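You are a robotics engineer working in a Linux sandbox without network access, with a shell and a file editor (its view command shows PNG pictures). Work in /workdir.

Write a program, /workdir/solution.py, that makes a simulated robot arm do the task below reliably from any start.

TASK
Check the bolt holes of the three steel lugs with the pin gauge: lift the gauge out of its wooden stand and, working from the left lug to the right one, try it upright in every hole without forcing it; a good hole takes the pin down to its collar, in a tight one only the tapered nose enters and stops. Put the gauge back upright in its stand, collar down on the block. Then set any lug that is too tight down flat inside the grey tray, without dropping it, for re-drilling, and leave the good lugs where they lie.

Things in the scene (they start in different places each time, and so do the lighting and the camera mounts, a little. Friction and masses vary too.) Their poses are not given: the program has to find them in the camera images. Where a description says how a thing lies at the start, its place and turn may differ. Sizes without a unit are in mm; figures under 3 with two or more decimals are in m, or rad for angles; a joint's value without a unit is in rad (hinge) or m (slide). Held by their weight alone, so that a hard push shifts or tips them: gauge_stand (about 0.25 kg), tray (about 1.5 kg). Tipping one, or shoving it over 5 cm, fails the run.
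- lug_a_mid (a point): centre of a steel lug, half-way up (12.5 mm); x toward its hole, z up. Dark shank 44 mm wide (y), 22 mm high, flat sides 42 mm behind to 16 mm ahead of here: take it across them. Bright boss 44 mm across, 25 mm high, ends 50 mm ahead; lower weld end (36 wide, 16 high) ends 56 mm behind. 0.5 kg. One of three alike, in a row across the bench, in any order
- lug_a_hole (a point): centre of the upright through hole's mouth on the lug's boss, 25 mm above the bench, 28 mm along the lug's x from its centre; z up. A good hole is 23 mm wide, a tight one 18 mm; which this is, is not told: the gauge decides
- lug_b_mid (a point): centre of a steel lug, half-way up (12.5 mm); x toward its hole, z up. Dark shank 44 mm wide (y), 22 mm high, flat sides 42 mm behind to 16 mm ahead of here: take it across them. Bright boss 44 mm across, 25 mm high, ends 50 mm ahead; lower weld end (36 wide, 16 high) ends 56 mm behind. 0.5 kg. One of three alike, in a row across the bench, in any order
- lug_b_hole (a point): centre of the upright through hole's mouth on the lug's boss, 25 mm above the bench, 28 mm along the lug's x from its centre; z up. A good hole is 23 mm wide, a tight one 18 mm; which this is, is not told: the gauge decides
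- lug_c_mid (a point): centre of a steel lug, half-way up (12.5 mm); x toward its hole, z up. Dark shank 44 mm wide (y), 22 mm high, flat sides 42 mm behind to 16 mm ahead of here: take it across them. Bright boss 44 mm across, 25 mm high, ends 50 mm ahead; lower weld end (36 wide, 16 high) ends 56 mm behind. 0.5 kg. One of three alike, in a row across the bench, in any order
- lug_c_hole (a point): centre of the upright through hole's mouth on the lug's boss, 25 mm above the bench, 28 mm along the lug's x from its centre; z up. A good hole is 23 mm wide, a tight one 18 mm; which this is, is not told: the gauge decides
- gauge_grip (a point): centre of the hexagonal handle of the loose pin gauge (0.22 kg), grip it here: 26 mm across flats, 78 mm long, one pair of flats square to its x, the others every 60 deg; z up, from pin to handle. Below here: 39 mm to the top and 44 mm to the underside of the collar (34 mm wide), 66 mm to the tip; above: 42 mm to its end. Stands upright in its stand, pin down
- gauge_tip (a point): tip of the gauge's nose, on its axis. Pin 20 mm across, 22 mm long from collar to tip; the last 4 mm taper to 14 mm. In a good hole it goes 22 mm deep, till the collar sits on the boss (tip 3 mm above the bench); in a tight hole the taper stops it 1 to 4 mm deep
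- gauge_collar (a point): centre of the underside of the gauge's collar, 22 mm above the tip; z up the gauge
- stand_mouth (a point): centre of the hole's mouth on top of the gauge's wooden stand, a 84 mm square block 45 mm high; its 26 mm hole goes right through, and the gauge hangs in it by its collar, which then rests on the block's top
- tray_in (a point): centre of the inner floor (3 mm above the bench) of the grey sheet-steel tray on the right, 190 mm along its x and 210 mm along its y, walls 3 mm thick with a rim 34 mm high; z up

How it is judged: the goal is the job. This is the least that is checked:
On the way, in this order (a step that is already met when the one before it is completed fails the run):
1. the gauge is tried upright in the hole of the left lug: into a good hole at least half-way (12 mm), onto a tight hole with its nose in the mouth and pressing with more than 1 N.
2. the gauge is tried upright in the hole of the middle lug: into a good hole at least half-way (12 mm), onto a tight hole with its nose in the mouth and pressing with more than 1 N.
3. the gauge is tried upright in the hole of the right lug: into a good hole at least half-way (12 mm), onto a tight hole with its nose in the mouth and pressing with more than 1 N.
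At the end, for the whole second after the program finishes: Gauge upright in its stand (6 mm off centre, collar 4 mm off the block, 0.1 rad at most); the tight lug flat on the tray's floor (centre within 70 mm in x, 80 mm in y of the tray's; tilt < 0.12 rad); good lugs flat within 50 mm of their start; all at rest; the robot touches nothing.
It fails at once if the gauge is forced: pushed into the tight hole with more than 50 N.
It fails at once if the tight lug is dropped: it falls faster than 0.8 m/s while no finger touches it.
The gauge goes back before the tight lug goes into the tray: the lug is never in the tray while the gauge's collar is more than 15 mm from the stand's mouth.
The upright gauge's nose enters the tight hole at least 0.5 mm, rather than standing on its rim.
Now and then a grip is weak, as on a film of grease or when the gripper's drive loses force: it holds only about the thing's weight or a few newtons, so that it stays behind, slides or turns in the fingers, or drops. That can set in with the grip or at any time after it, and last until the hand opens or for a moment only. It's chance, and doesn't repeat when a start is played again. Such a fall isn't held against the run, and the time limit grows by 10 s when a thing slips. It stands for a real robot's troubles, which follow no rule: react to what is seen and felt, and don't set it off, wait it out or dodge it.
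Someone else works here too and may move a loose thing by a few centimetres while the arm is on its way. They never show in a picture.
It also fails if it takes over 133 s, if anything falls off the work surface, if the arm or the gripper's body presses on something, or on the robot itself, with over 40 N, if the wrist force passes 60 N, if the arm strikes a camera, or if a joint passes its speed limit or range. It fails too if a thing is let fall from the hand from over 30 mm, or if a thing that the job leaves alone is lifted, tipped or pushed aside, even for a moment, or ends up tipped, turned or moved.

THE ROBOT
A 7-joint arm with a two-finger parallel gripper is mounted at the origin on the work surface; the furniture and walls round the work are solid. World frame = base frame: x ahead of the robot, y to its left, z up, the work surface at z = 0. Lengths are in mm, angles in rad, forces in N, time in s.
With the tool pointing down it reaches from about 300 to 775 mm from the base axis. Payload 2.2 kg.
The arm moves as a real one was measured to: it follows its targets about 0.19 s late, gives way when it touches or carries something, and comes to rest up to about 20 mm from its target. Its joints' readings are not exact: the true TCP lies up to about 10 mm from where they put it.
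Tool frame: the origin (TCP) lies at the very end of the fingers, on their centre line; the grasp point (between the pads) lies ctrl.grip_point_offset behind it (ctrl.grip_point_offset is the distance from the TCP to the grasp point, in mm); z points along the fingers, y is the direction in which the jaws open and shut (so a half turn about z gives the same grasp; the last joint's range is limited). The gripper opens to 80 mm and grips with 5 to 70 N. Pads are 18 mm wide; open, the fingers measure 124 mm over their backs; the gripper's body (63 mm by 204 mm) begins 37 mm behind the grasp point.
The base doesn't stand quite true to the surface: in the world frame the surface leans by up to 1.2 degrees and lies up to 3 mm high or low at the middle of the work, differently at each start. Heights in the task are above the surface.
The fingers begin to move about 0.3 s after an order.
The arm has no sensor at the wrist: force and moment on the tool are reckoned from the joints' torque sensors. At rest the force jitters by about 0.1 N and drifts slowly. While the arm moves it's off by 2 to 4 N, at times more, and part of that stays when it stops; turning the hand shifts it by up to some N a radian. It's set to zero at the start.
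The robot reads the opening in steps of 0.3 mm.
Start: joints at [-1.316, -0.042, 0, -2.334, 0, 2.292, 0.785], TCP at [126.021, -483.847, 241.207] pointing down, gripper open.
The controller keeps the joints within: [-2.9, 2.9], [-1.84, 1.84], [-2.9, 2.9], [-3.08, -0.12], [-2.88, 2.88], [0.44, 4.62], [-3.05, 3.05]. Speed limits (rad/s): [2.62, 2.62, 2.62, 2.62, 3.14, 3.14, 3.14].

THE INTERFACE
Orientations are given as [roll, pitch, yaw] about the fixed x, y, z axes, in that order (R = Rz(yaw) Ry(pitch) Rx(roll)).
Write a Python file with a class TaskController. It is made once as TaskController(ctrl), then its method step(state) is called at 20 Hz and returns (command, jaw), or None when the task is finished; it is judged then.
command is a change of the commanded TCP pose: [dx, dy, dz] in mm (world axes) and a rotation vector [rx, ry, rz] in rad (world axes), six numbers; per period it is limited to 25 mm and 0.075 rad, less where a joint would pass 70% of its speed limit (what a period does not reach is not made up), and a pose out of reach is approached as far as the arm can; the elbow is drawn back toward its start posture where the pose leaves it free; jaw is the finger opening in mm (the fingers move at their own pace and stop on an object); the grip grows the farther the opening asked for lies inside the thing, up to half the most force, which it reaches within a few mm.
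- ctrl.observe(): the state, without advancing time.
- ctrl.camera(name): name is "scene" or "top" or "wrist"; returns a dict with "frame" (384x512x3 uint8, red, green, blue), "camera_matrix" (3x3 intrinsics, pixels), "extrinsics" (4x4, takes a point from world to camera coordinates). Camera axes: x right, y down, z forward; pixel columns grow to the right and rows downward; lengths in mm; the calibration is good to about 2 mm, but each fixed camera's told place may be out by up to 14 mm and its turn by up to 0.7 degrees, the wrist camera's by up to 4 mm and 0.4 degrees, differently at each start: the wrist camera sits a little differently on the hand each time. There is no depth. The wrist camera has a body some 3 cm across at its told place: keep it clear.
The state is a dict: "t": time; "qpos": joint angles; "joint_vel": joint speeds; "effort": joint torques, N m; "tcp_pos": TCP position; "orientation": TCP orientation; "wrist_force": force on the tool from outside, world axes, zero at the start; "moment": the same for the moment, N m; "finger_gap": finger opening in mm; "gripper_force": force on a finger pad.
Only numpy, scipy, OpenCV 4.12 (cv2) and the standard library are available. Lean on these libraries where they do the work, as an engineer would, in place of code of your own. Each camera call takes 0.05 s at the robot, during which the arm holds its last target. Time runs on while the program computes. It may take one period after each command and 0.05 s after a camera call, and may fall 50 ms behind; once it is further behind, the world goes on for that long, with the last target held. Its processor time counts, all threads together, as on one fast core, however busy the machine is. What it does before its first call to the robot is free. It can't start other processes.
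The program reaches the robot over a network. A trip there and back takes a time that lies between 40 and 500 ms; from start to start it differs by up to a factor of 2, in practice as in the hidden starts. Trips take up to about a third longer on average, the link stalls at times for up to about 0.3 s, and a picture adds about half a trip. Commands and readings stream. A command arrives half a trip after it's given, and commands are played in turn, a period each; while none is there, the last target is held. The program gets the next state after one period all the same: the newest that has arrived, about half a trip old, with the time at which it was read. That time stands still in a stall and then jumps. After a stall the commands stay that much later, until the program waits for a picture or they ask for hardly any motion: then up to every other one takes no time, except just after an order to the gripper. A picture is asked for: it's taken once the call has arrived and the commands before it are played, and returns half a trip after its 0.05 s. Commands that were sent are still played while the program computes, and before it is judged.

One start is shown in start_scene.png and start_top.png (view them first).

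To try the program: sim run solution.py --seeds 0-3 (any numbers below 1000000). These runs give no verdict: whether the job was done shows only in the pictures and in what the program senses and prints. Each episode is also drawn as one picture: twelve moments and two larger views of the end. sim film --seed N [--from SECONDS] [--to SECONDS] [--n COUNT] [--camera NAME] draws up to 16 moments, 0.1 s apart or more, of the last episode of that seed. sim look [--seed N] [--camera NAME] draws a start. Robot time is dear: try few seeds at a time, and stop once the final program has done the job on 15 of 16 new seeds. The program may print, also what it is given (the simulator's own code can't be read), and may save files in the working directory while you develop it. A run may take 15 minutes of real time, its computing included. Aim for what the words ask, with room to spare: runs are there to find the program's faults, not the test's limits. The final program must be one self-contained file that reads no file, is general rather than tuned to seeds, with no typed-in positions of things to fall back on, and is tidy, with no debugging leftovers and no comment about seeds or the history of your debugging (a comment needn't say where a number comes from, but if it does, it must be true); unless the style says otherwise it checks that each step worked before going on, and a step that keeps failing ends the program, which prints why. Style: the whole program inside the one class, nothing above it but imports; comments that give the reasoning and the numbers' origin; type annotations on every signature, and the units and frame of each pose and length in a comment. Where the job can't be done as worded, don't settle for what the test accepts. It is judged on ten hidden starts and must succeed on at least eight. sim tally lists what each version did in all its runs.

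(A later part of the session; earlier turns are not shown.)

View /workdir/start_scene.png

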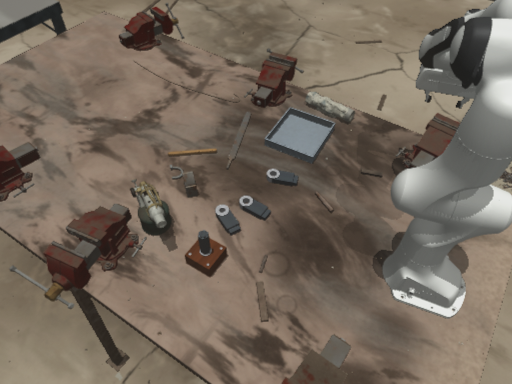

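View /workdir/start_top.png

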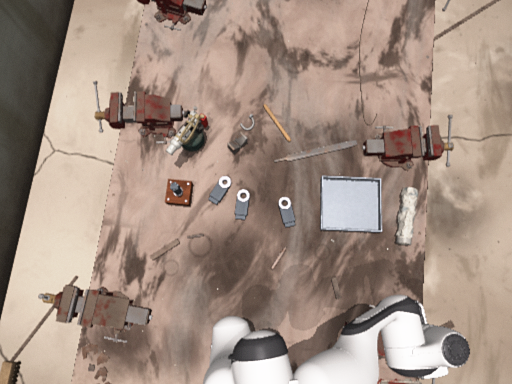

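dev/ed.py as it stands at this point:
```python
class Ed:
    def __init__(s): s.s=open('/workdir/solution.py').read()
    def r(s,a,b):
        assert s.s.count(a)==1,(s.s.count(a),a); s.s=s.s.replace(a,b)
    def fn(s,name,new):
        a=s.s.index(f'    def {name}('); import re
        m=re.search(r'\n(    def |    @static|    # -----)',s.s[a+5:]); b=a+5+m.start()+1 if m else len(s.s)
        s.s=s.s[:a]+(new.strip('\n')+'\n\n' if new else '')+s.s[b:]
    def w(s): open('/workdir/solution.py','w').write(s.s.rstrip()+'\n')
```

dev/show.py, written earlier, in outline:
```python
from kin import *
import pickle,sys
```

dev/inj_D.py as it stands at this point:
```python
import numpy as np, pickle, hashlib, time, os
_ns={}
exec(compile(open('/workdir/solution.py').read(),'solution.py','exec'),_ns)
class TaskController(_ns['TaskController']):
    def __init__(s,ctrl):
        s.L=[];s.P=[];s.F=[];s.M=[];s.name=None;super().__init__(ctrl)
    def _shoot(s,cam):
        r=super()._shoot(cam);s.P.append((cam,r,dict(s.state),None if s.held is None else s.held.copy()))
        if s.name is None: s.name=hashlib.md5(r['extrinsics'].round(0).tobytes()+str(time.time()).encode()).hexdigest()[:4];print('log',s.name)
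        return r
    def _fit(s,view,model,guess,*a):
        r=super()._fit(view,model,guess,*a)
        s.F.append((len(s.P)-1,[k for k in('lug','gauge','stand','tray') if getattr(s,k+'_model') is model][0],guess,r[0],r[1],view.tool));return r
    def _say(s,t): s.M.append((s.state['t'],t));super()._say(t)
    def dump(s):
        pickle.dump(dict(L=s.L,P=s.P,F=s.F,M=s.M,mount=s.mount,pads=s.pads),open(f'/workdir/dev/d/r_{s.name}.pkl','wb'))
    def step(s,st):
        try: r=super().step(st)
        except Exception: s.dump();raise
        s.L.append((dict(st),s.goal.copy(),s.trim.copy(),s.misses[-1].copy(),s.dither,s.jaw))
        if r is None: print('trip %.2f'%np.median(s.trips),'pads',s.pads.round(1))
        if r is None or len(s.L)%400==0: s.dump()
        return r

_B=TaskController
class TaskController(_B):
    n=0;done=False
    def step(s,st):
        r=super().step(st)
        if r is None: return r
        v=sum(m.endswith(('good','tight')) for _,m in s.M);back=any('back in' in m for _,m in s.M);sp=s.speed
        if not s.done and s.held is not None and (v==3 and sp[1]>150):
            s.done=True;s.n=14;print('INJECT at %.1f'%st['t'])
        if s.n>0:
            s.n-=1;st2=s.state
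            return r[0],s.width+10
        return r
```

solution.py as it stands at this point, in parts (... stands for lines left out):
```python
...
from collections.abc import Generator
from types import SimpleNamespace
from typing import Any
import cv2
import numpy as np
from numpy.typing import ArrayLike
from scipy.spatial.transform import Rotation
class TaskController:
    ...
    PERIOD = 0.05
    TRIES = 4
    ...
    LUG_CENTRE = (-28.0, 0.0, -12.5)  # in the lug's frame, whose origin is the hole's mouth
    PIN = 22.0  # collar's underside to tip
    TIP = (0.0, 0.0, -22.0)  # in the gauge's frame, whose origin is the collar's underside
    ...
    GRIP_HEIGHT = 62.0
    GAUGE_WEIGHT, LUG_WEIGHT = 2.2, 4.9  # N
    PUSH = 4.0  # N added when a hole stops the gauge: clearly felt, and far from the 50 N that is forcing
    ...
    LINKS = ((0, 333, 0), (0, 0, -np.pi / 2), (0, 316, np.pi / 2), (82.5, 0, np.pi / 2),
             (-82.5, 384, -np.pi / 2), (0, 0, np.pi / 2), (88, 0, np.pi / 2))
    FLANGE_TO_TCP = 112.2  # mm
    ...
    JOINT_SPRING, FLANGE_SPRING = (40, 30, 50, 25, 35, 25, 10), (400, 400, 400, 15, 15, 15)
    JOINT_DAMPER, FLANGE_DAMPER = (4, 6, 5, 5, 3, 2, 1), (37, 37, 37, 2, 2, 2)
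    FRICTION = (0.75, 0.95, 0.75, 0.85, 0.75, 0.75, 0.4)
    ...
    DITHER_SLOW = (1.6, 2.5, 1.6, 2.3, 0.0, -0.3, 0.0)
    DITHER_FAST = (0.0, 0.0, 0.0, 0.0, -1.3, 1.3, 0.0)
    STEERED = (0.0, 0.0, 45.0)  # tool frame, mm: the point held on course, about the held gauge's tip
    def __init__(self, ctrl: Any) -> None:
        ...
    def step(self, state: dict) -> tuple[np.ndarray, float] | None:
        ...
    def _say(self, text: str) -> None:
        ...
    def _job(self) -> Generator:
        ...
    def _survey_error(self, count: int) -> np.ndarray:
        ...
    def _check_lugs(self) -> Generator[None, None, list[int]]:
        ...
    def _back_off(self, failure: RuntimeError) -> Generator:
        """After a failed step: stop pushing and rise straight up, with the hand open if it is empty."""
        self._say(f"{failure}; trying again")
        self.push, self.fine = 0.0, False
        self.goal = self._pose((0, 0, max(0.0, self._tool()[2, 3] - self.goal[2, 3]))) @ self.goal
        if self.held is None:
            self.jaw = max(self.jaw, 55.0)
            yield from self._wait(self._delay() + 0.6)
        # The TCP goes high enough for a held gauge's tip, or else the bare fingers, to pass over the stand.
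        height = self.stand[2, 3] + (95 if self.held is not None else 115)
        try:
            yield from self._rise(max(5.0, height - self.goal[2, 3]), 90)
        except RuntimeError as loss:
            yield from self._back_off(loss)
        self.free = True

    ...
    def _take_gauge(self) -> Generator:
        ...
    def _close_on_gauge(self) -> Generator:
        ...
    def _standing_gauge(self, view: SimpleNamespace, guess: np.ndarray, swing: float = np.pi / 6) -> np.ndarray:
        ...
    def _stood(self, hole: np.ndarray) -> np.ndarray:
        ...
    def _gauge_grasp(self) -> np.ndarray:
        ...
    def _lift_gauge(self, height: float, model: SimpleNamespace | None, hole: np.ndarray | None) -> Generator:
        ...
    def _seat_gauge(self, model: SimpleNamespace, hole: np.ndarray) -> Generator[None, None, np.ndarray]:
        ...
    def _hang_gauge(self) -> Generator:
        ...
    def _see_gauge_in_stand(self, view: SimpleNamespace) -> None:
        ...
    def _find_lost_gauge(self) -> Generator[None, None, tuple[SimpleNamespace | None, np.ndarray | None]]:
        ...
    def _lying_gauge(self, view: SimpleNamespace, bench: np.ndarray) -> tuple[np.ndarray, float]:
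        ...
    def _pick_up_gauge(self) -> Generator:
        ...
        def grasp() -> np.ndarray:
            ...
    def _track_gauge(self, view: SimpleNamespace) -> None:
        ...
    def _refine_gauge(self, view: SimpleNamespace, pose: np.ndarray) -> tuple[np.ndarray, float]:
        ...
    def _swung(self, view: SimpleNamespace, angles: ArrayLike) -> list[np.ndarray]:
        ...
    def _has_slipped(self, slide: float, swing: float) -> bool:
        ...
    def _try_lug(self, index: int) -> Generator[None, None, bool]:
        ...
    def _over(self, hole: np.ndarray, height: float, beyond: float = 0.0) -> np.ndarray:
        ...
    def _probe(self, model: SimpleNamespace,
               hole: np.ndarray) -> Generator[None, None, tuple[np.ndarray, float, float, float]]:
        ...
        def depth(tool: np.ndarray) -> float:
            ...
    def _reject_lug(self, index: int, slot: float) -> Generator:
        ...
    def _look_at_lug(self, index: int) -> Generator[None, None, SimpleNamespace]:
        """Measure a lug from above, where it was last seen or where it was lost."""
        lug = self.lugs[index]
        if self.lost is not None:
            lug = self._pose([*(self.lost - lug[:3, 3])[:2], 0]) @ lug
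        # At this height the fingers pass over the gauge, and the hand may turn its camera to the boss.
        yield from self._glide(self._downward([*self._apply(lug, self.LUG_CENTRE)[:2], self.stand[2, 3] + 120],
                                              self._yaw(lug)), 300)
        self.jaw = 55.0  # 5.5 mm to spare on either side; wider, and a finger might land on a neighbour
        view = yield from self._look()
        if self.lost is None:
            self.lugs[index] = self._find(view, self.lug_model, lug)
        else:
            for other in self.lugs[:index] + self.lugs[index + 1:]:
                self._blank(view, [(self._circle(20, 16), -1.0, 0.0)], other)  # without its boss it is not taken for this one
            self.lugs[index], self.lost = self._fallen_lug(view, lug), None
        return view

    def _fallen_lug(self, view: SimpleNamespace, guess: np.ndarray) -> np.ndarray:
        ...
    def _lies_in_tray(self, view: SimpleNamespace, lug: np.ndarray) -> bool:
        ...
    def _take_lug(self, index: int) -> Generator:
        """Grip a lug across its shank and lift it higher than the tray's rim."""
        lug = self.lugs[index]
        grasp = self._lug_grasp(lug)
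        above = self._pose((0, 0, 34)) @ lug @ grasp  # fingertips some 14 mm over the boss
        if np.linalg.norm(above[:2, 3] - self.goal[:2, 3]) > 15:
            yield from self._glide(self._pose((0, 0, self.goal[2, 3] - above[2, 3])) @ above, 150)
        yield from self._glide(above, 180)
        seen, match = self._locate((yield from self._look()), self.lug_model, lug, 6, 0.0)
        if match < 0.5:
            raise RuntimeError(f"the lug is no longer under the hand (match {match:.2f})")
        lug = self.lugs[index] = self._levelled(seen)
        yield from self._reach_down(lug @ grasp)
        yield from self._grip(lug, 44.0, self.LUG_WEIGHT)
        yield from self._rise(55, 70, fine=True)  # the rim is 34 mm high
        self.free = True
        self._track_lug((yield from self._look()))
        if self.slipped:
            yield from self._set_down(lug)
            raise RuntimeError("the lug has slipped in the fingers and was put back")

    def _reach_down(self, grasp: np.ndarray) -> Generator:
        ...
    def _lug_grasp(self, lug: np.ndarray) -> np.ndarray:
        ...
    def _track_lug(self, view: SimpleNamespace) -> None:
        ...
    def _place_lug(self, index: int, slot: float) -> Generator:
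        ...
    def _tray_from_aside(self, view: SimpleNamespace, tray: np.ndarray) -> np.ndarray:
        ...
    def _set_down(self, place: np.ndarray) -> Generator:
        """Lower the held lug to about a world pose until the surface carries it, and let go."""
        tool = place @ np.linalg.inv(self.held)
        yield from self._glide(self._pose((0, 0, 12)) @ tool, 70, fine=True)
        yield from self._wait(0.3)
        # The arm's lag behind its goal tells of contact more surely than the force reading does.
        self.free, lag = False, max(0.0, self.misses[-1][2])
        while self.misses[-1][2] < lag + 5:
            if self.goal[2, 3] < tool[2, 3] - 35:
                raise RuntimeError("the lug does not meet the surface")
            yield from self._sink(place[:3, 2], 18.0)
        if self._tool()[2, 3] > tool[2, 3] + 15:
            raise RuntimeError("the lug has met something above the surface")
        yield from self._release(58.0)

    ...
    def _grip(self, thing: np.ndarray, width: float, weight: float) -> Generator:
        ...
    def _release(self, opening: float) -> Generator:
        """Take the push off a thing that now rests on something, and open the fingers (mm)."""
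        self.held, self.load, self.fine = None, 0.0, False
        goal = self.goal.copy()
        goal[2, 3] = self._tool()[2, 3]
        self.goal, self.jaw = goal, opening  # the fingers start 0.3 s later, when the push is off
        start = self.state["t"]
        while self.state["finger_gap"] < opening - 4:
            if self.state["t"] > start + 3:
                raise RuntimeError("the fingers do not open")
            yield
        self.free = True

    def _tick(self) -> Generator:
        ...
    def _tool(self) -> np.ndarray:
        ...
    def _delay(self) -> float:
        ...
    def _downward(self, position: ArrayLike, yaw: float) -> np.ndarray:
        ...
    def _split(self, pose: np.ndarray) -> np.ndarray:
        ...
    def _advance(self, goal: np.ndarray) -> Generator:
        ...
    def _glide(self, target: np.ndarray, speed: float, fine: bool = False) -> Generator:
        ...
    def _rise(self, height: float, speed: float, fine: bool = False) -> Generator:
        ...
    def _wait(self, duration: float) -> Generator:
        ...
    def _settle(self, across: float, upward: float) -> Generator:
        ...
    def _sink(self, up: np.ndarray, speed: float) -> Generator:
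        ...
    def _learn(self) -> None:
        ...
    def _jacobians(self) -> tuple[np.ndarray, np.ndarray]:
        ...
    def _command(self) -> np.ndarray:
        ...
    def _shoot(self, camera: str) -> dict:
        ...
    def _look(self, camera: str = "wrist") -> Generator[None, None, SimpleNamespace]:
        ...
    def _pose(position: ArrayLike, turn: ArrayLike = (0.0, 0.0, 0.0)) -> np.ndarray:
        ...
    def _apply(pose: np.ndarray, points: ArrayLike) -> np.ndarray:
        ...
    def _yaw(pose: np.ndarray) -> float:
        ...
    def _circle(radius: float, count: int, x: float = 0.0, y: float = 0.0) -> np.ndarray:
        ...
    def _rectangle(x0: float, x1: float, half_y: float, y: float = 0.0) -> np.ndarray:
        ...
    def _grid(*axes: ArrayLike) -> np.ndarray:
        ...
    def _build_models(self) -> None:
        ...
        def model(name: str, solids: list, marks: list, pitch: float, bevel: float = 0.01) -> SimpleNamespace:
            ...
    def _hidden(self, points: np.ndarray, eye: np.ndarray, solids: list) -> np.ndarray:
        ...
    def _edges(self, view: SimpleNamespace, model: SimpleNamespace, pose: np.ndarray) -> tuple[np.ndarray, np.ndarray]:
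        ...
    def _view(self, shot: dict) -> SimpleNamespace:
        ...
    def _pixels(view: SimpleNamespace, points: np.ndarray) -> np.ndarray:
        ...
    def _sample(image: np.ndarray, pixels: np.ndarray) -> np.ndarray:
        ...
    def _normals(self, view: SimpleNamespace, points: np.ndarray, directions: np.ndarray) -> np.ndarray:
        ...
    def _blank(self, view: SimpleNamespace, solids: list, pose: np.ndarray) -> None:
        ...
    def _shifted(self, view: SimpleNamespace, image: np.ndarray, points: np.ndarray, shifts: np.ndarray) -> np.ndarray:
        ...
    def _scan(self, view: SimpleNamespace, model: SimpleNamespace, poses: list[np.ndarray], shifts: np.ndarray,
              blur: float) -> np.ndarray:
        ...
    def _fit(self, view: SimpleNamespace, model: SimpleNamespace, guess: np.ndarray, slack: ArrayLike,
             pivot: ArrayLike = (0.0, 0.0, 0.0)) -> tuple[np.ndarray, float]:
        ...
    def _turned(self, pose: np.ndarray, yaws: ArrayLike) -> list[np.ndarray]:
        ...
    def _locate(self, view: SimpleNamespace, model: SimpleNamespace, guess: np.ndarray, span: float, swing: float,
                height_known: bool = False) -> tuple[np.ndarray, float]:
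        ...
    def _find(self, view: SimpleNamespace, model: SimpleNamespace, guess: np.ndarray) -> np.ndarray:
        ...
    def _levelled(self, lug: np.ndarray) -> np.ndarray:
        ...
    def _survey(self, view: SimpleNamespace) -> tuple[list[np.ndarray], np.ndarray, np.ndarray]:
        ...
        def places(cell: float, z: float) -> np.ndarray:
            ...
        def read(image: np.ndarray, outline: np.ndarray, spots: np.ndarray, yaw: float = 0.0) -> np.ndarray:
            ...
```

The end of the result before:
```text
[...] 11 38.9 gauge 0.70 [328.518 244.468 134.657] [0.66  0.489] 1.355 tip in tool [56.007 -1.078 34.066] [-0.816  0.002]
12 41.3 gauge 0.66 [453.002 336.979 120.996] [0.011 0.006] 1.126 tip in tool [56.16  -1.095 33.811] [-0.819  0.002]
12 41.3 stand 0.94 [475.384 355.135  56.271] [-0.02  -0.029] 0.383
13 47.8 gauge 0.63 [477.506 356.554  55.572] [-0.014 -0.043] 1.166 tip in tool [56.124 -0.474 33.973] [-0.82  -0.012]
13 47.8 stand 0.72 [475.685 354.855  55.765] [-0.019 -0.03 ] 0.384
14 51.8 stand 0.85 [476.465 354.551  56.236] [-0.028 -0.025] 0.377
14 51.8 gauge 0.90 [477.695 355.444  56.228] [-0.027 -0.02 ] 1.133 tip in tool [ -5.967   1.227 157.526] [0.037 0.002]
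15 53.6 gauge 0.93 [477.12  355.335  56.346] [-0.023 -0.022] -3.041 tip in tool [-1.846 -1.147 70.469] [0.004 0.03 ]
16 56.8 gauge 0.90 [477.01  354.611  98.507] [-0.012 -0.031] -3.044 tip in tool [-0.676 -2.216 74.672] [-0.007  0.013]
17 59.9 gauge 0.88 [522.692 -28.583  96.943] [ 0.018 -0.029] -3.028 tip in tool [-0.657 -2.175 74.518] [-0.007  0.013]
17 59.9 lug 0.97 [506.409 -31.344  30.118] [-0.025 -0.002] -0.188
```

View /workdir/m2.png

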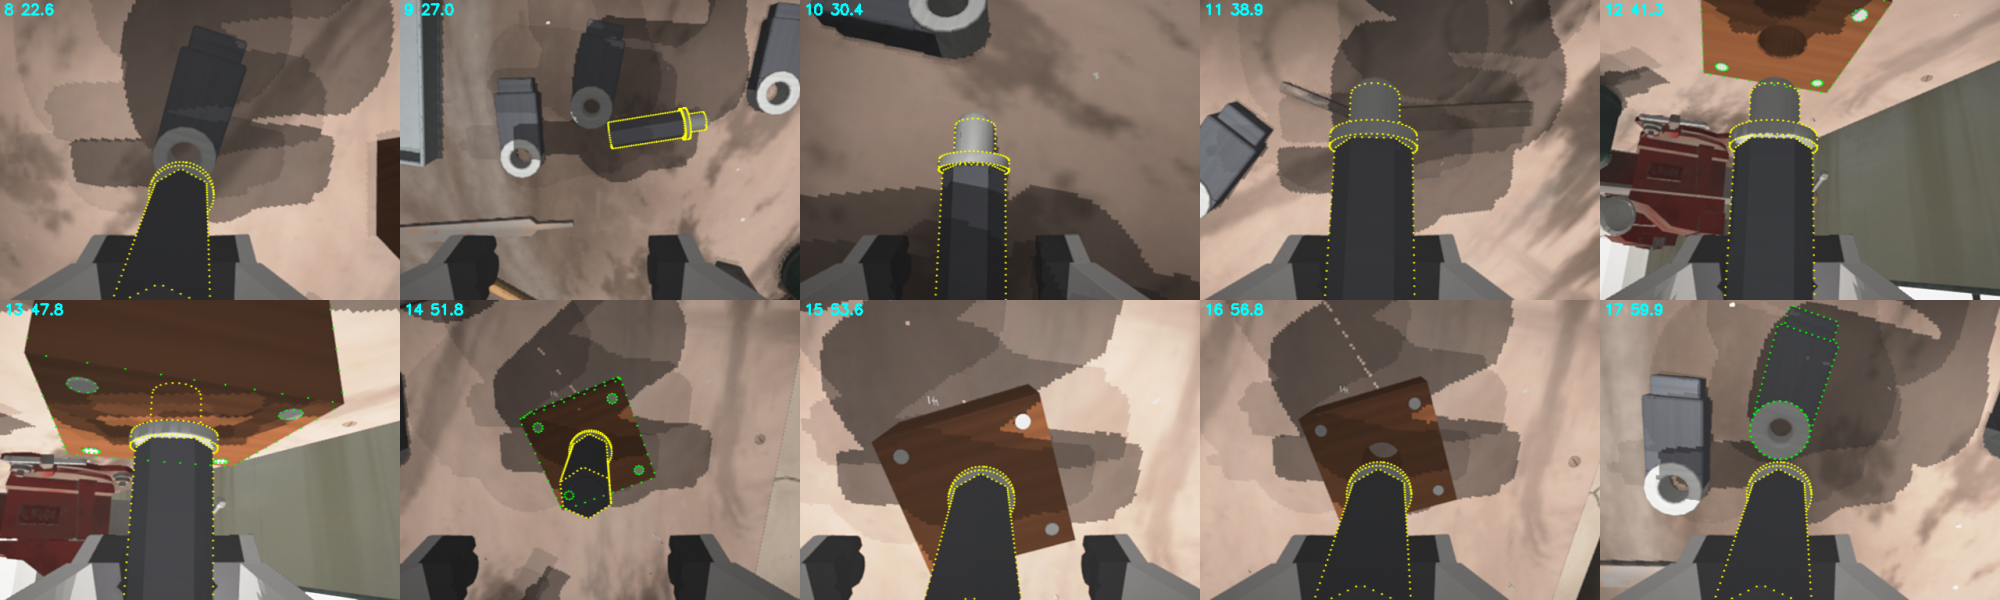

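```bash
cd /workdir/dev; python3 - <<'E'
from ed import Ed
e=Ed()
e.fn('_tick','''
    def _tick(self) -> Generator:
        """Let one period pass, and notice if the grip goes slack or the hand has lost what it held."""
        yield
        if self.held is None:
            return
        if self.state["finger_gap"] < self.width - 7:
            self.held, self.load, self.lost = None, 0.0, self.felt
            raise RuntimeError("the hand has lost what it held")
        if self.state["gripper_force"] > 0.5:
            self.felt = (self._tool() @ self.held)[:3, 3]
        if self.state["gripper_force"] < 15 and not self.slipped:  # a sound grip shows 35 N
            self.slipped = True
            self._say("the grip has gone slack")
''')
e.r("self.width, self.load, self.slipped, self.lost = width, weight, False, None","self.width, self.load, self.slipped = width, weight, False\n        self.lost, self.felt = None, thing[:3, 3]")
e.r("        self.lost = None  # world position","        self.felt = np.zeros(3)  # world position (mm) of the held thing when the pads last felt it\n        self.lost = None  # world position")
e.r("    TRIES = 4\n","    TRIES = 5  # failures of one stage before the job is given up\n")
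e.fn('_reject_lug','''
    def _reject_lug(self, index: int, slot: float) -> Generator:
        """Bring a lug into the tray, slot (mm) along the tray's y from its middle, and see that it lies flat there."""
        self.lost, failures = None, 0
        while True:
            try:
                if self.held is None:
                    view = yield from self._look_at_lug(index)
                    if self._lies_in_tray(view, self.lugs[index]):  # it may have fallen just right
                        break
                    yield from self._take_lug(index)
                yield from self._place_lug(index, slot)
                view = yield from self._look_at_lug(index)
                if self._lies_in_tray(view, self.lugs[index]):
                    break
                raise RuntimeError("the lug does not lie flat in the tray")
            except RuntimeError as failure:
                failures += 1
                if failures >= self.TRIES:
                    raise
                yield from self._back_off(failure)
        self._say(f"lug {index + 1} lies flat in the tray")

    def _search_on(self, name: str, match: float) -> RuntimeError:
        """Move the search for a fallen thing along the row, to either side in turn, and give the failure to raise."""
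        self.searches += 1
        self.lost = self.lost + [0, 130 * self.searches * (-1) ** self.searches, 0]  # mm, under half a picture's width
        return RuntimeError(f"the fallen {name} is not to be seen here (match {match:.2f})")
''')
e.r("""raise RuntimeError(f"the gauge is nowhere to be seen (match {match:.2f})")""","""raise self._search_on("gauge", match)""")
e.r("""raise RuntimeError(f"the fallen lug is nowhere to be seen (match {flat[1]:.2f})")""","""raise self._search_on("lug", flat[1])""")
e.r("self.held, self.load, self.lost = None, 0.0, self.felt","self.held, self.load, self.lost, self.searches = None, 0.0, self.felt, 0")
e.r("        self.pads = np.array","        self.searches = 0  # places at which it has been looked for in vain\n        self.pads = np.array")
e.r("""        self.stand = self._find(view, self.stand_model, self.stand)
        self.gauge = self._standing_gauge(view, self.gauge)
        seat""","""        seat = np.linalg.inv(self.stand) @ self.gauge
        self.stand = self._find(view, self.stand_model, self.stand)
        self.gauge = self._standing_gauge(view, self.stand @ seat)
        seat""")
e.r("""    def _see_gauge_in_stand(self, view: SimpleNamespace) -> None:
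""","""    def _see_gauge_in_stand(self, view: SimpleNamespace) -> None:
        \"\"\"Check in a picture from above that the gauge hangs upright in its stand, collar down.\"\"\"
""")
e.r("""        things = [(self.stand_model""","""        if np.linalg.norm((self.lost - self.stand[:3, 3])[:2]) < 70:  # the stand may have been moved with it
            self.stand = self._find(view, self.stand_model, self.stand)
        things = [(self.stand_model""")
e.r("""        height = max(20.0, self._apply(self.goal @ self.held, self.TIP)[2] - hole[2, 3])
        beyond = 20.0 if self.held[2, 2] < -0.85 else -25.0  # a leaning hand's camera looks past the tip as it is
""","""        height, beyond = max(20.0, self._apply(self.goal @ self.held, self.TIP)[2] - hole[2, 3]), 20.0
        if self.held[2, 2] > -0.85:  # a leaning hand's camera sees the hole only from low down and short of it
            height, beyond = 20.0, -25.0
""")
e.w()
E
cat > cl.py <<'E'
from show import *
from types import SimpleNamespace as NS
L,P=pickle.load(open('d/p1.pkl','rb'));v.pads=np.array([0,0,-8.8]);v.mount=v._pose((69,9,-91))
for i in list(range(1,7))+list(range(9,49)):
    c=dict(P[0][1]);c['frame']=cv2.imread(f'../pics/look_{i}.png')[...,::-1].copy();w=v._view(c);lugs,st,tr=v._survey(w)
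    lugs=[v._fit(w,v.lug_model,l,(4,4,.1,.001,.001,.1))[0] for l in lugs];v.stand=v.gauge=st;v.tray=tr;o=[]
    for j,l in enumerate(lugs):
        out=np.vstack([np.linspace(s[0],np.roll(s[0],1,0),10).reshape(-1,2) for s in v.lug_model.solids]);out=np.c_[out,out[:,0]*0]
        rim=v._rectangle(-98,98,108);rim=np.linspace(rim,np.roll(rim,1,0),60).reshape(-1,2)
        pts=np.vstack([v._apply(m,out) for k,m in enumerate(lugs) if k!=j]+[v._apply(tr,np.c_[rim,rim[:,0]*0])]);p=v._apply(np.linalg.inv(l),pts)+[28,0,0]
        m=abs(p[:,0])<11;g=v._lug_grasp(l);o.append((int(abs(p[m,1]).min()) if m.any() else 99,round(float(g[0,2]),2),int(v._apply(g,v.pads)[0]+28.5)))
    if min(a[0] for a in o)<62 or any(a[1] or a[2] for a in o):print(i,o)
E
OMP_NUM_THREADS=1 python3 cl.py
```

```text
1 [(99, 0.0, -7), (204, 0.0, 0), (76, 0.0, 0)]
6 [(81, 0.3, -15), (110, 0.0, 0), (95, 0.0, 0)]
10 [(79, 0.0, 0), (58, 0.0, 0), (68, 0.0, 0)]
11 [(315, 0.0, 0), (99, 0.0, 0), (35, 0.0, 0)]
12 [(99, 0.0, 6), (216, 0.0, 0), (220, 0.0, 0)]
15 [(338, 0.0, 0), (92, 0.0, 0), (49, 0.0, 0)]
16 [(56, 0.0, 0), (67, 0.0, 0), (92, 0.0, 0)]
17 [(157, -0.15, 6), (87, 0.0, 0), (79, 0.0, 0)]
21 [(89, 0.0, 0), (88, 0.0, 0), (47, 0.0, 0)]
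22 [(118, -0.15, 0), (101, 0.0, 0), (79, 0.0, 0)]
25 [(59, -0.15, 0), (69, 0.0, 0), (89, 0.0, 0)]
26 [(176, 0.0, 0), (54, 0.0, 0), (62, 0.0, 0)]
27 [(99, 0.0, 0), (59, 0.0, 0), (87, 0.0, 0)]
28 [(114, 0.0, 0), (154, 0.0, 0), (55, 0.0, 0)]
30 [(68, 0.0, 0), (188, 0.0, 0), (42, 0.0, 0)]
35 [(61, 0.15, 0), (64, 0.0, 0), (109, 0.0, 0)]
37 [(136, 0.0, 0), (71, 0.0, 0), (55, 0.0, 0)]
38 [(99, -0.3, 6), (120, 0.0, 0), (94, 0.0, 0)]
39 [(55, 0.0, 0), (52, 0.0, 0), (106, 0.0, 0)]
42 [(312, -0.15, 6), (123, 0.0, 0), (49, 0.0, 0)]
43 [(99, 0.0, -7), (156, 0.0, 0), (74, 0.0, 0)]
```

```bash
cd /workdir/dev; python3 - <<'E'
from ed import Ed
e=Ed()
e.fn('_lug_grasp','''
    def _lug_grasp(self, index: int) -> tuple[np.ndarray, float]:
        """Pose of the tool in a lug's frame, and opening (mm), that keep hand and fingers clear of the other things."""

        def skin(outline: np.ndarray, z: float, count: int) -> np.ndarray:
            points = np.linspace(outline, np.roll(outline, 1, 0), count).reshape(-1, 2)
            return np.c_[points, np.full(len(points), z)]

        tops = [self._apply(self.gauge, skin(self._circle(15, 12), 86, 1)),
                self._apply(self.stand, skin(self._rectangle(-42, 42, 42), 0, 12)),
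                self._apply(self.tray, skin(self._rectangle(-98, 98, 108), 0, 36))]
        tops += [self._apply(other, skin(outline, top, 10)) for other in self.lugs[:index] + self.lugs[index + 1:]
                 for outline, _, top in self.lug_model.solids]
        obstacles = np.vstack([np.vstack(tops) - [0, 0, drop] for drop in range(0, 90, 15)])
        options = []
        for lean, along in self._grid((0, 0.15, -0.15, 0.3, -0.3), (8, 0, -8, -16, -24)):
            # The pads' middle is 14 mm above the bench, which leaves the fingertips 5 mm above it.
            grasp = (self._pose((self.LUG_CENTRE[0] + along, 0, -11), (0, lean, 0))
                     @ self._pose((0, 0, 0), (np.pi, 0, 0)) @ self._pose(-self.pads))
            points = self._apply(np.linalg.inv(self.lugs[index] @ grasp), obstacles)
            x, y, z = (points - self.pads).T
            body = np.max([np.abs(x) - 31.5, np.abs(y) - 102, z + 37], axis=0).min()
            camera = np.linalg.norm(points - self.mount[:3, 3], axis=1).min() - 20
            # In the wrist picture a finger is 14 mm thick beside its pad and swells to 22 above; here 50 mm open.
            fingers = np.max([np.abs(x) - 10, np.abs(y) - 25 - np.interp(z, (-23, -9), (22, 14)), z - 12], axis=0).min()
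            # Room beyond 8 mm is of no use; then upright and over the centre of mass is best.
            merit = min(body, camera, fingers, 8) - 0.08 * abs(along) - 8 * abs(lean)
            options.append((merit, grasp, 50 + 2 * float(np.clip(fingers - 3, 0, 3))))
        return max(options, key=lambda option: option[0])[1:]
''')
e.r("        grasp = self._lug_grasp(lug)\n","        grasp, self.jaw = self._lug_grasp(index)\n")
e.r("        self.jaw = 55.0  # 5.5 mm to spare on either side; wider, and a finger might land on a neighbour\n","")
e.r("yield from self._release(58.0)","yield from self._release(54.0)")
e.r("< opening - 4:","< opening - 2:")
e.r("self.jaw = max(self.jaw, 55.0)","self.jaw = max(self.jaw, 50.0)")
e.w()
s=open('cl.py').read().replace("g=v._lug_grasp(l);","v.lugs=lugs;g,op=v._lug_grasp(j);").replace("+28.5)))","+28.5),round(op)))").replace("<62 or any(a[1] or a[2] for a in o)","<52");open('cl.py','w').write(s)
open('inj_R.py','w').write(open('rec.py').read()+'''
_B=TaskController
class TaskController(_B):
    def _check_lugs(s):
        t=yield from super()._check_lugs()
        return sorted(set(t)|{2})
''')
E
OMP_NUM_THREADS=1 python3 cl.py; cd ..; (sim run dev/inj_R.py --seeds 11 >/tmp/A &  sim run dev/inj_R.py --seeds 30 >/tmp/B & sim run dev/inj_C.py --seeds 9 >/tmp/C & sim run dev/inj_D.py --seeds 10 >/tmp/D & wait); cat /tmp/A /tmp/B /tmp/C /tmp/D
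```

```text
11 [(315, 0.0, 0, 56), (99, 0.0, 0, 56), (35, 0.0, -7, 50)]
15 [(338, 0.0, 0, 56), (92, 0.0, 0, 56), (49, -0.15, 8, 56)]
21 [(89, 0.0, 0, 56), (88, 0.0, 0, 56), (47, 0.0, 8, 51)]
30 [(68, 0.0, 0, 56), (188, 0.0, 0, 56), (42, 0.0, 0, 50)]
42 [(312, 0.0, 0, 56), (123, 0.0, 0, 56), (49, 0.0, 8, 53)]
seed 11: stopped at 15.96 s: the force at the wrist passed 60 N (15.96 s, 0.19 s of it while the program computed)
  peaks (forces smoothed over 0.04 s; joint_speed as a share of its limit): {'wrist_N': 61.03, 'joint_speed': 0.38}
  printed:
    log 769a
seed 11 drawn, picture: /workdir/pics/film_19_11.png
1 run
seed 30: ran (85.63 s, 0.88 s of it while the program computed)
  peaks (forces smoothed over 0.04 s; joint_speed as a share of its limit): {'wrist_N': 7.84, 'joint_speed': 0.4}
  printed:
    log a0a3
      20.0 s  lug 1: 3.0 mm deep, 0.9 mm off centre, 6 N: tight
      27.7 s  lug 2: 22.7 mm deep, 0.8 mm off centre, 7 N: good
      36.1 s  lug 3: 23.2 mm deep, 0.9 mm off centre, 6 N: good
      48.8 s  the gauge is back in its stand
      68.2 s  lug 1 lies flat in the tray
      84.2 s  lug 3 lies flat in the tray
      84.2 s  done: gauge in its stand, 2 lug(s) in the tray
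    trip 0.22 pads [ 0.   0.4 -8.8]
seed 30 drawn, picture: /workdir/pics/film_20_30.png
1 run
seed 9: ran (83.24 s, 0.93 s of it while the program computed)
  peaks (forces smoothed over 0.04 s; joint_speed as a share of its limit): {'wrist_N': 8.76, 'joint_speed': 0.39}; upsets: ['lug_b was moved 22 mm at 13.5 s']
  printed:
    log 9570
      19.6 s  lug 1: 21.9 mm deep, 0.5 mm off centre, 6 N: good
      28.5 s  lug 2: 3.0 mm deep, 0.9 mm off centre, 8 N: tight
      36.5 s  lug 3: 23.0 mm deep, 1.3 mm off centre, 6 N: good
      49.2 s  the gauge is back in its stand
    INJECT at 60.4
      60.9 s  the grip has gone slack
      61.9 s  the hand has lost what it held; trying again
      81.7 s  lug 2 lies flat in the tray
      81.7 s  done: gauge in its stand, 1 lug(s) in the tray
    trip 0.24 pads [ 0.   1.6 -8.8]
seed 9 drawn, picture: /workdir/pics/film_17_9.png
1 run
seed 10: ran (88.96 s, 1.39 s of it while the program computed)
  peaks (forces smoothed over 0.04 s; joint_speed as a share of its limit): {'wrist_N': 8.11, 'joint_speed': 0.7}
  printed:
    log 9391
      19.6 s  lug 1: 21.8 mm deep, 1.1 mm off centre, 5 N: good
      27.0 s  lug 2: 2.8 mm deep, 0.9 mm off centre, 6 N: tight
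      35.3 s  lug 3: 22.2 mm deep, 1.0 mm off centre, 5 N: good
    INJECT at 37.5
      38.1 s  the grip has gone slack
      39.0 s  the hand has lost what it held; trying again
      42.9 s  the gauge lies at [555. -13.  19.]
      62.9 s  the arm stays 60.8 mm from its goal; trying again
      71.1 s  the arm stays 59.4 mm from its goal; trying again
      79.3 s  the arm stays 56.2 mm from its goal; trying again
      87.5 s  giving up: the arm stays 52.5 mm from its goal
    trip 0.21 pads [ 0.  -2.4 -8.8]
seed 10 drawn, picture: /workdir/pics/film_18_10.png
1 run
```

```bash
cd /workdir; ls -la dev/d/r_769a* ; sim film --seed 11 --from 11 --to 15.96 --n 16 --camera wrist; sim film --seed 11 --from 14.4 --to 15.96 --n 8; cd dev; python3 - <<'E'
from show import *
D=pickle.load(open('d/r_9391.pkl','rb'))
for l in D['L']:
    t=l[0]['t']
    if 42<t<64 and int(t*20)%10==0: print('%.1f'%t,l[0]['qpos'].round(2),(l[0]['tcp_pos']-l[1][:3,3]).round(0),l[3].round(0),(Rot.from_euler('xyz',l[0]['orientation'])*Rot.from_matrix(l[1][:3,:3]).inv()).as_rotvec().round(2),l[0]['wrist_force'].round(0))
E
```

View /workdir/pics/film_19_11.png

```text
picture: /workdir/pics/part_2_11.png
picture: /workdir/pics/part_3_11.png
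42.0 [ 0.08  0.1  -0.05 -2.24  0.    2.33 -2.24] [ 23.  42. -10.] [ 1. -6.  1.] [-0.    0.01 -0.07] [ 2.  1. -1.]
42.5 [ 0.02  0.   -0.08 -2.32  0.    2.33 -2.42] [-1. -6.  3.] [-1. -6.  3.] [-0. -0.  0.] [ 2.  0. -1.]
44.0 [ 0.01  0.09 -0.07 -2.22  0.06  2.2  -2.38] [-59.   3.  68.] [-10.   2.  11.] [-0.08 -0.36  0.21] [-1.  0.  1.]
44.5 [-0.06  0.76 -0.07 -1.54  0.2   1.59 -2.17] [-47.   1. -30.] [-45.   1. -36.] [0.01 0.07 0.01] [-4. -1. -5.]
45.0 [-0.08  0.82 -0.04 -1.34  0.2   1.55 -2.15] [ 8.  2. 55.] [9. 2. 7.] [ 0.01 -0.02  0.01] [1. 0. 1.]
45.0 [-0.08  0.82 -0.04 -1.34  0.2   1.56 -2.15] [ 8.  2. 56.] [8. 2. 9.] [ 0.01 -0.02  0.01] [1. 1. 3.]
45.5 [-0.1   0.92 -0.01 -1.37  0.18  1.67 -2.15] [-2.  2. -4.] [-1.  2. -6.] [ 0.   -0.01  0.  ] [ 2. -1.  1.]
46.0 [-0.11  0.91  0.   -1.37  0.17  1.67 -2.15] [ 0.  1. -0.] [-0.  2. -2.] [ 0.   -0.02  0.01] [ 0.  0. -2.]
46.5 [-0.11  0.92  0.01 -1.37  0.16  1.67 -2.15] [1. 1. 2.] [ 1.  1. -0.] [-0.   -0.02  0.01] [ 2. -1.  0.]
47.0 [-0.12  0.92  0.02 -1.38  0.15  1.68 -2.15] [0. 1. 1.] [ 1.  0. -0.] [-0.   -0.02  0.01] [ 2. -0. -1.]
47.5 [-0.12  0.93  0.03 -1.37  0.14  1.68 -2.15] [ 1. -0. 14.] [ 2. -1.  2.] [-0.   -0.02  0.02] [1. 0. 1.]
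48.0 [-0.13  0.96  0.04 -1.36  0.13  1.71 -2.15] [ 1. -1.  6.] [ 1. -2. -0.] [-0.01 -0.03  0.02] [0. 0. 1.]
48.5 [-0.13  0.96  0.04 -1.36  0.13  1.71 -2.15] [ 1. -1.  4.] [ 2. -2.  4.] [-0.   -0.03  0.02] [0. 1. 3.]
49.0 [-0.13  0.96  0.04 -1.36  0.13  1.71 -2.15] [ 1. -1.  5.] [ 2. -2.  4.] [-0.   -0.03  0.02] [ 1. -1.  1.]
49.5 [-0.13  0.96  0.04 -1.36  0.13  1.71 -2.15] [  1.  -2. -11.] [ 2. -3.  4.] [-0.   -0.03  0.02] [ 0. -0.  0.]
50.0 [-0.14  0.92  0.05 -1.37  0.13  1.67 -2.14] [  1.  -0. -48.] [ 1. -0. -4.] [ 0.   -0.02  0.02] [ 1.  2. -5.]
50.5 [-0.15  0.8   0.06 -1.39  0.13  1.57 -2.12] [  1.  -0. -35.] [ 2. -1.  4.] [ 0.   -0.02  0.02] [ 1.  2. -3.]
51.0 [-0.15  0.73  0.06 -1.39  0.13  1.5  -2.11] [ 15. -35.   8.] [ 1. -1.  7.] [-0.02  0.06 -0.06] [ 1. -1. -4.]
51.5 [-0.12  0.56  0.15 -1.69  0.13  1.77 -2.2 ] [ 43. -57.  -1.] [ 6.  3. -1.] [-0.01  0.15 -0.16] [ 2. -0. -1.]
52.0 [-0.02  0.29  0.22 -2.11  0.13  2.13 -2.32] [ 43. -41.   4.] [-2.  7.  3.] [ 0.01  0.13 -0.17] [ 3. -1. -1.]
52.5 [ 0.12  0.1   0.28 -2.41  0.08  2.42 -2.38] [ 38. -25.   2.] [-4.  5.  2.] [ 0.03  0.1  -0.14] [ 2. -1. -2.]
53.0 [ 0.23 -0.03  0.3  -2.59 -0.01  2.57 -2.35] [-10.   4.   4.] [-10.   3.   4.] [-0.01 -0.01  0.03] [ 1.  1. -2.]
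54.0 [ 0.26 -0.03  0.26 -2.59 -0.01  2.58 -2.35] [-39. -23.   2.] [-4. -4.  5.] [-0.15  0.25  0.01] [-1.  1. -2.]
54.5 [ 0.29  0.03  0.13 -2.65 -0.55  3.09 -1.91] [-64. -43.   5.] [-19. -20.   7.] [-0.28  0.41 -0.02] [-2. -0. -2.]
55.0 [ 0.51  0.13 -0.17 -2.45 -1.57  3.19 -0.91] [-71. -31.  35.] [-68. -31.  -1.] [-0.23  0.36 -0.03] [-1. -1. -1.]
56.0 [ 0.52  0.19 -0.17 -2.4  -1.61  3.2  -0.88] [-70. -31.  23.] [-77. -37.   6.] [-0.25  0.38 -0.02] [ 1.  0. -2.]
56.5 [ 0.51  0.22 -0.16 -2.37 -1.64  3.21 -0.85] [-80. -37.  31.] [-82. -39.  11.] [-0.26  0.37 -0.02] [-1. -1. -2.]
57.0 [ 0.51  0.29 -0.15 -2.3  -1.65  3.2  -0.82] [-64. -27.  19.] [-76. -36.   5.] [-0.26  0.37 -0.02] [ 1.  1. -2.]
57.5 [ 0.47  0.28 -0.1  -2.27 -1.81  3.16 -0.65] [-63. -26.  20.] [-74. -35.   7.] [-0.25  0.35 -0.04] [-0. -1. -2.]
58.0 [ 0.44  0.33 -0.05 -2.21 -1.91  3.12 -0.53] [-50. -16.  15.] [-59. -25.   2.] [-0.24  0.32 -0.06] [ 1.  1. -1.]
58.5 [ 0.38  0.34  0.02 -2.21 -1.92  3.1  -0.52] [-49. -15.  11.] [-58. -24.  -1.] [-0.24  0.32 -0.07] [ 2. -0. -1.]
59.0 [ 0.33  0.34  0.07 -2.2  -1.91  3.09 -0.53] [-47. -13.  12.] [-56. -22.  -1.] [-0.23  0.32 -0.08] [ 3.  1. -2.]
59.5 [ 0.3   0.34  0.1  -2.21 -1.9   3.08 -0.54] [-48. -13.  13.] [-57. -22.   0.] [-0.23  0.32 -0.08] [ 1.  1. -3.]
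60.0 [ 0.27  0.34  0.13 -2.21 -1.9   3.07 -0.55] [-48. -14.  12.] [-56. -23.  -0.] [-0.23  0.32 -0.08] [ 1. -1. -2.]
60.5 [ 0.26  0.34  0.15 -2.21 -1.9   3.07 -0.55] [-48. -13.  12.] [-57. -23.  -0.] [-0.23  0.32 -0.08] [ 1.  1. -2.]
61.0 [ 0.24  0.34  0.16 -2.21 -1.89  3.06 -0.56] [-47. -14.  12.] [-56. -23.  -0.] [-0.23  0.32 -0.08] [ 0.  1. -2.]
61.5 [ 0.23  0.34  0.18 -2.22 -1.89  3.06 -0.56] [-48. -14.  12.] [-56. -23.  -0.] [-0.23  0.32 -0.08] [ 1.  1. -2.]
62.0 [ 0.22  0.34  0.18 -2.22 -1.89  3.06 -0.57] [-47. -14.  12.] [-56. -23.   0.] [-0.23  0.32 -0.08] [ 1. -1. -2.]
62.5 [ 0.22  0.34  0.19 -2.22 -1.89  3.05 -0.57] [-48. -14.  12.] [-56. -23.  -0.] [-0.23  0.32 -0.08] [-1.  1. -2.]
63.0 [ 0.21  0.34  0.2  -2.22 -1.89  3.05 -0.57] [-47. -14.  -6.] [-56. -23.   0.] [-0.23  0.32 -0.08] [ 2.  1. -2.]
63.5 [ 0.21  0.3   0.19 -2.25 -1.71  3.06 -0.76] [-21.   0.  18.] [-51. -21.  -3.] [-0.23  0.32 -0.07] [ 3.  2. -3.]
ls: cannot access 'dev/d/r_769a*': No such file or directory
```

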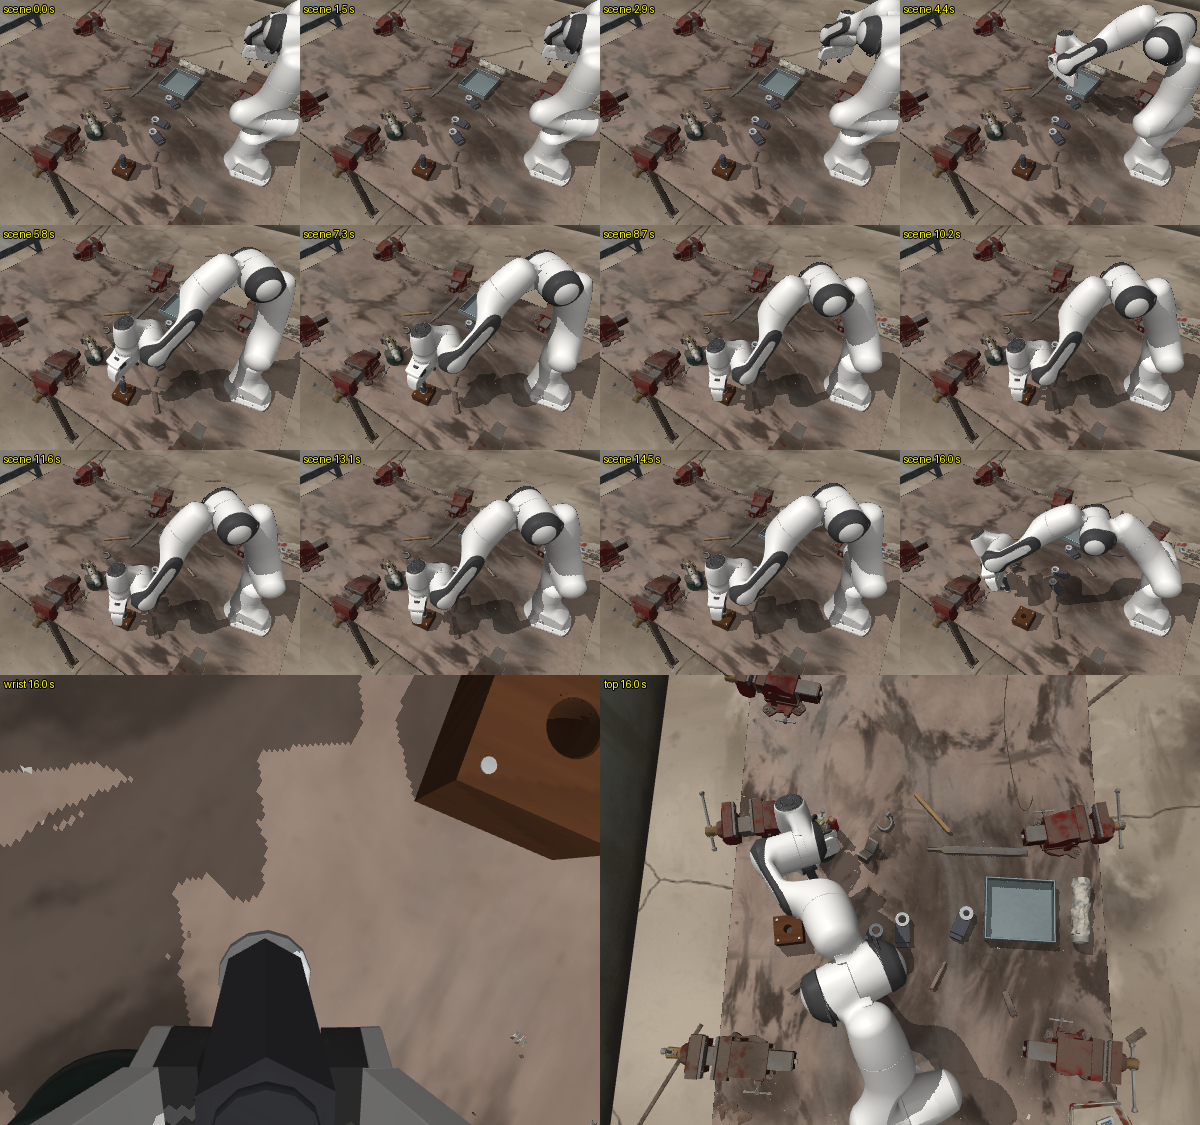

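```bash
cd /workdir; mkdir -p dev/s; cat > dev/snap.py <<'E'
import pickle,hashlib
class TaskController:
    def __init__(s,c):
        d=[c.camera('top'),c.camera('scene')];n=hashlib.md5(d[0]['frame'].tobytes()).hexdigest()[:4];print(n)
        pickle.dump(d,open(f'/workdir/dev/s/{n}.pkl','wb'))
    def step(s,st): return None
E
time sim run dev/snap.py --seeds 11-46 > /tmp/snap; grep -A3 '^seed.*ran' /tmp/snap | grep -E '^seed|^    ' | awk '/^seed/{s=$2} /^    /{print s,$1}' | tr -d : > dev/s/index; wc -l dev/s/index; head -3 dev/s/index
```

```text
36 dev/s/index
11 1f5f
12 9e1c
13 b55e

real	3m0.441s
user	0m0.050s
sys	0m0.020s
```

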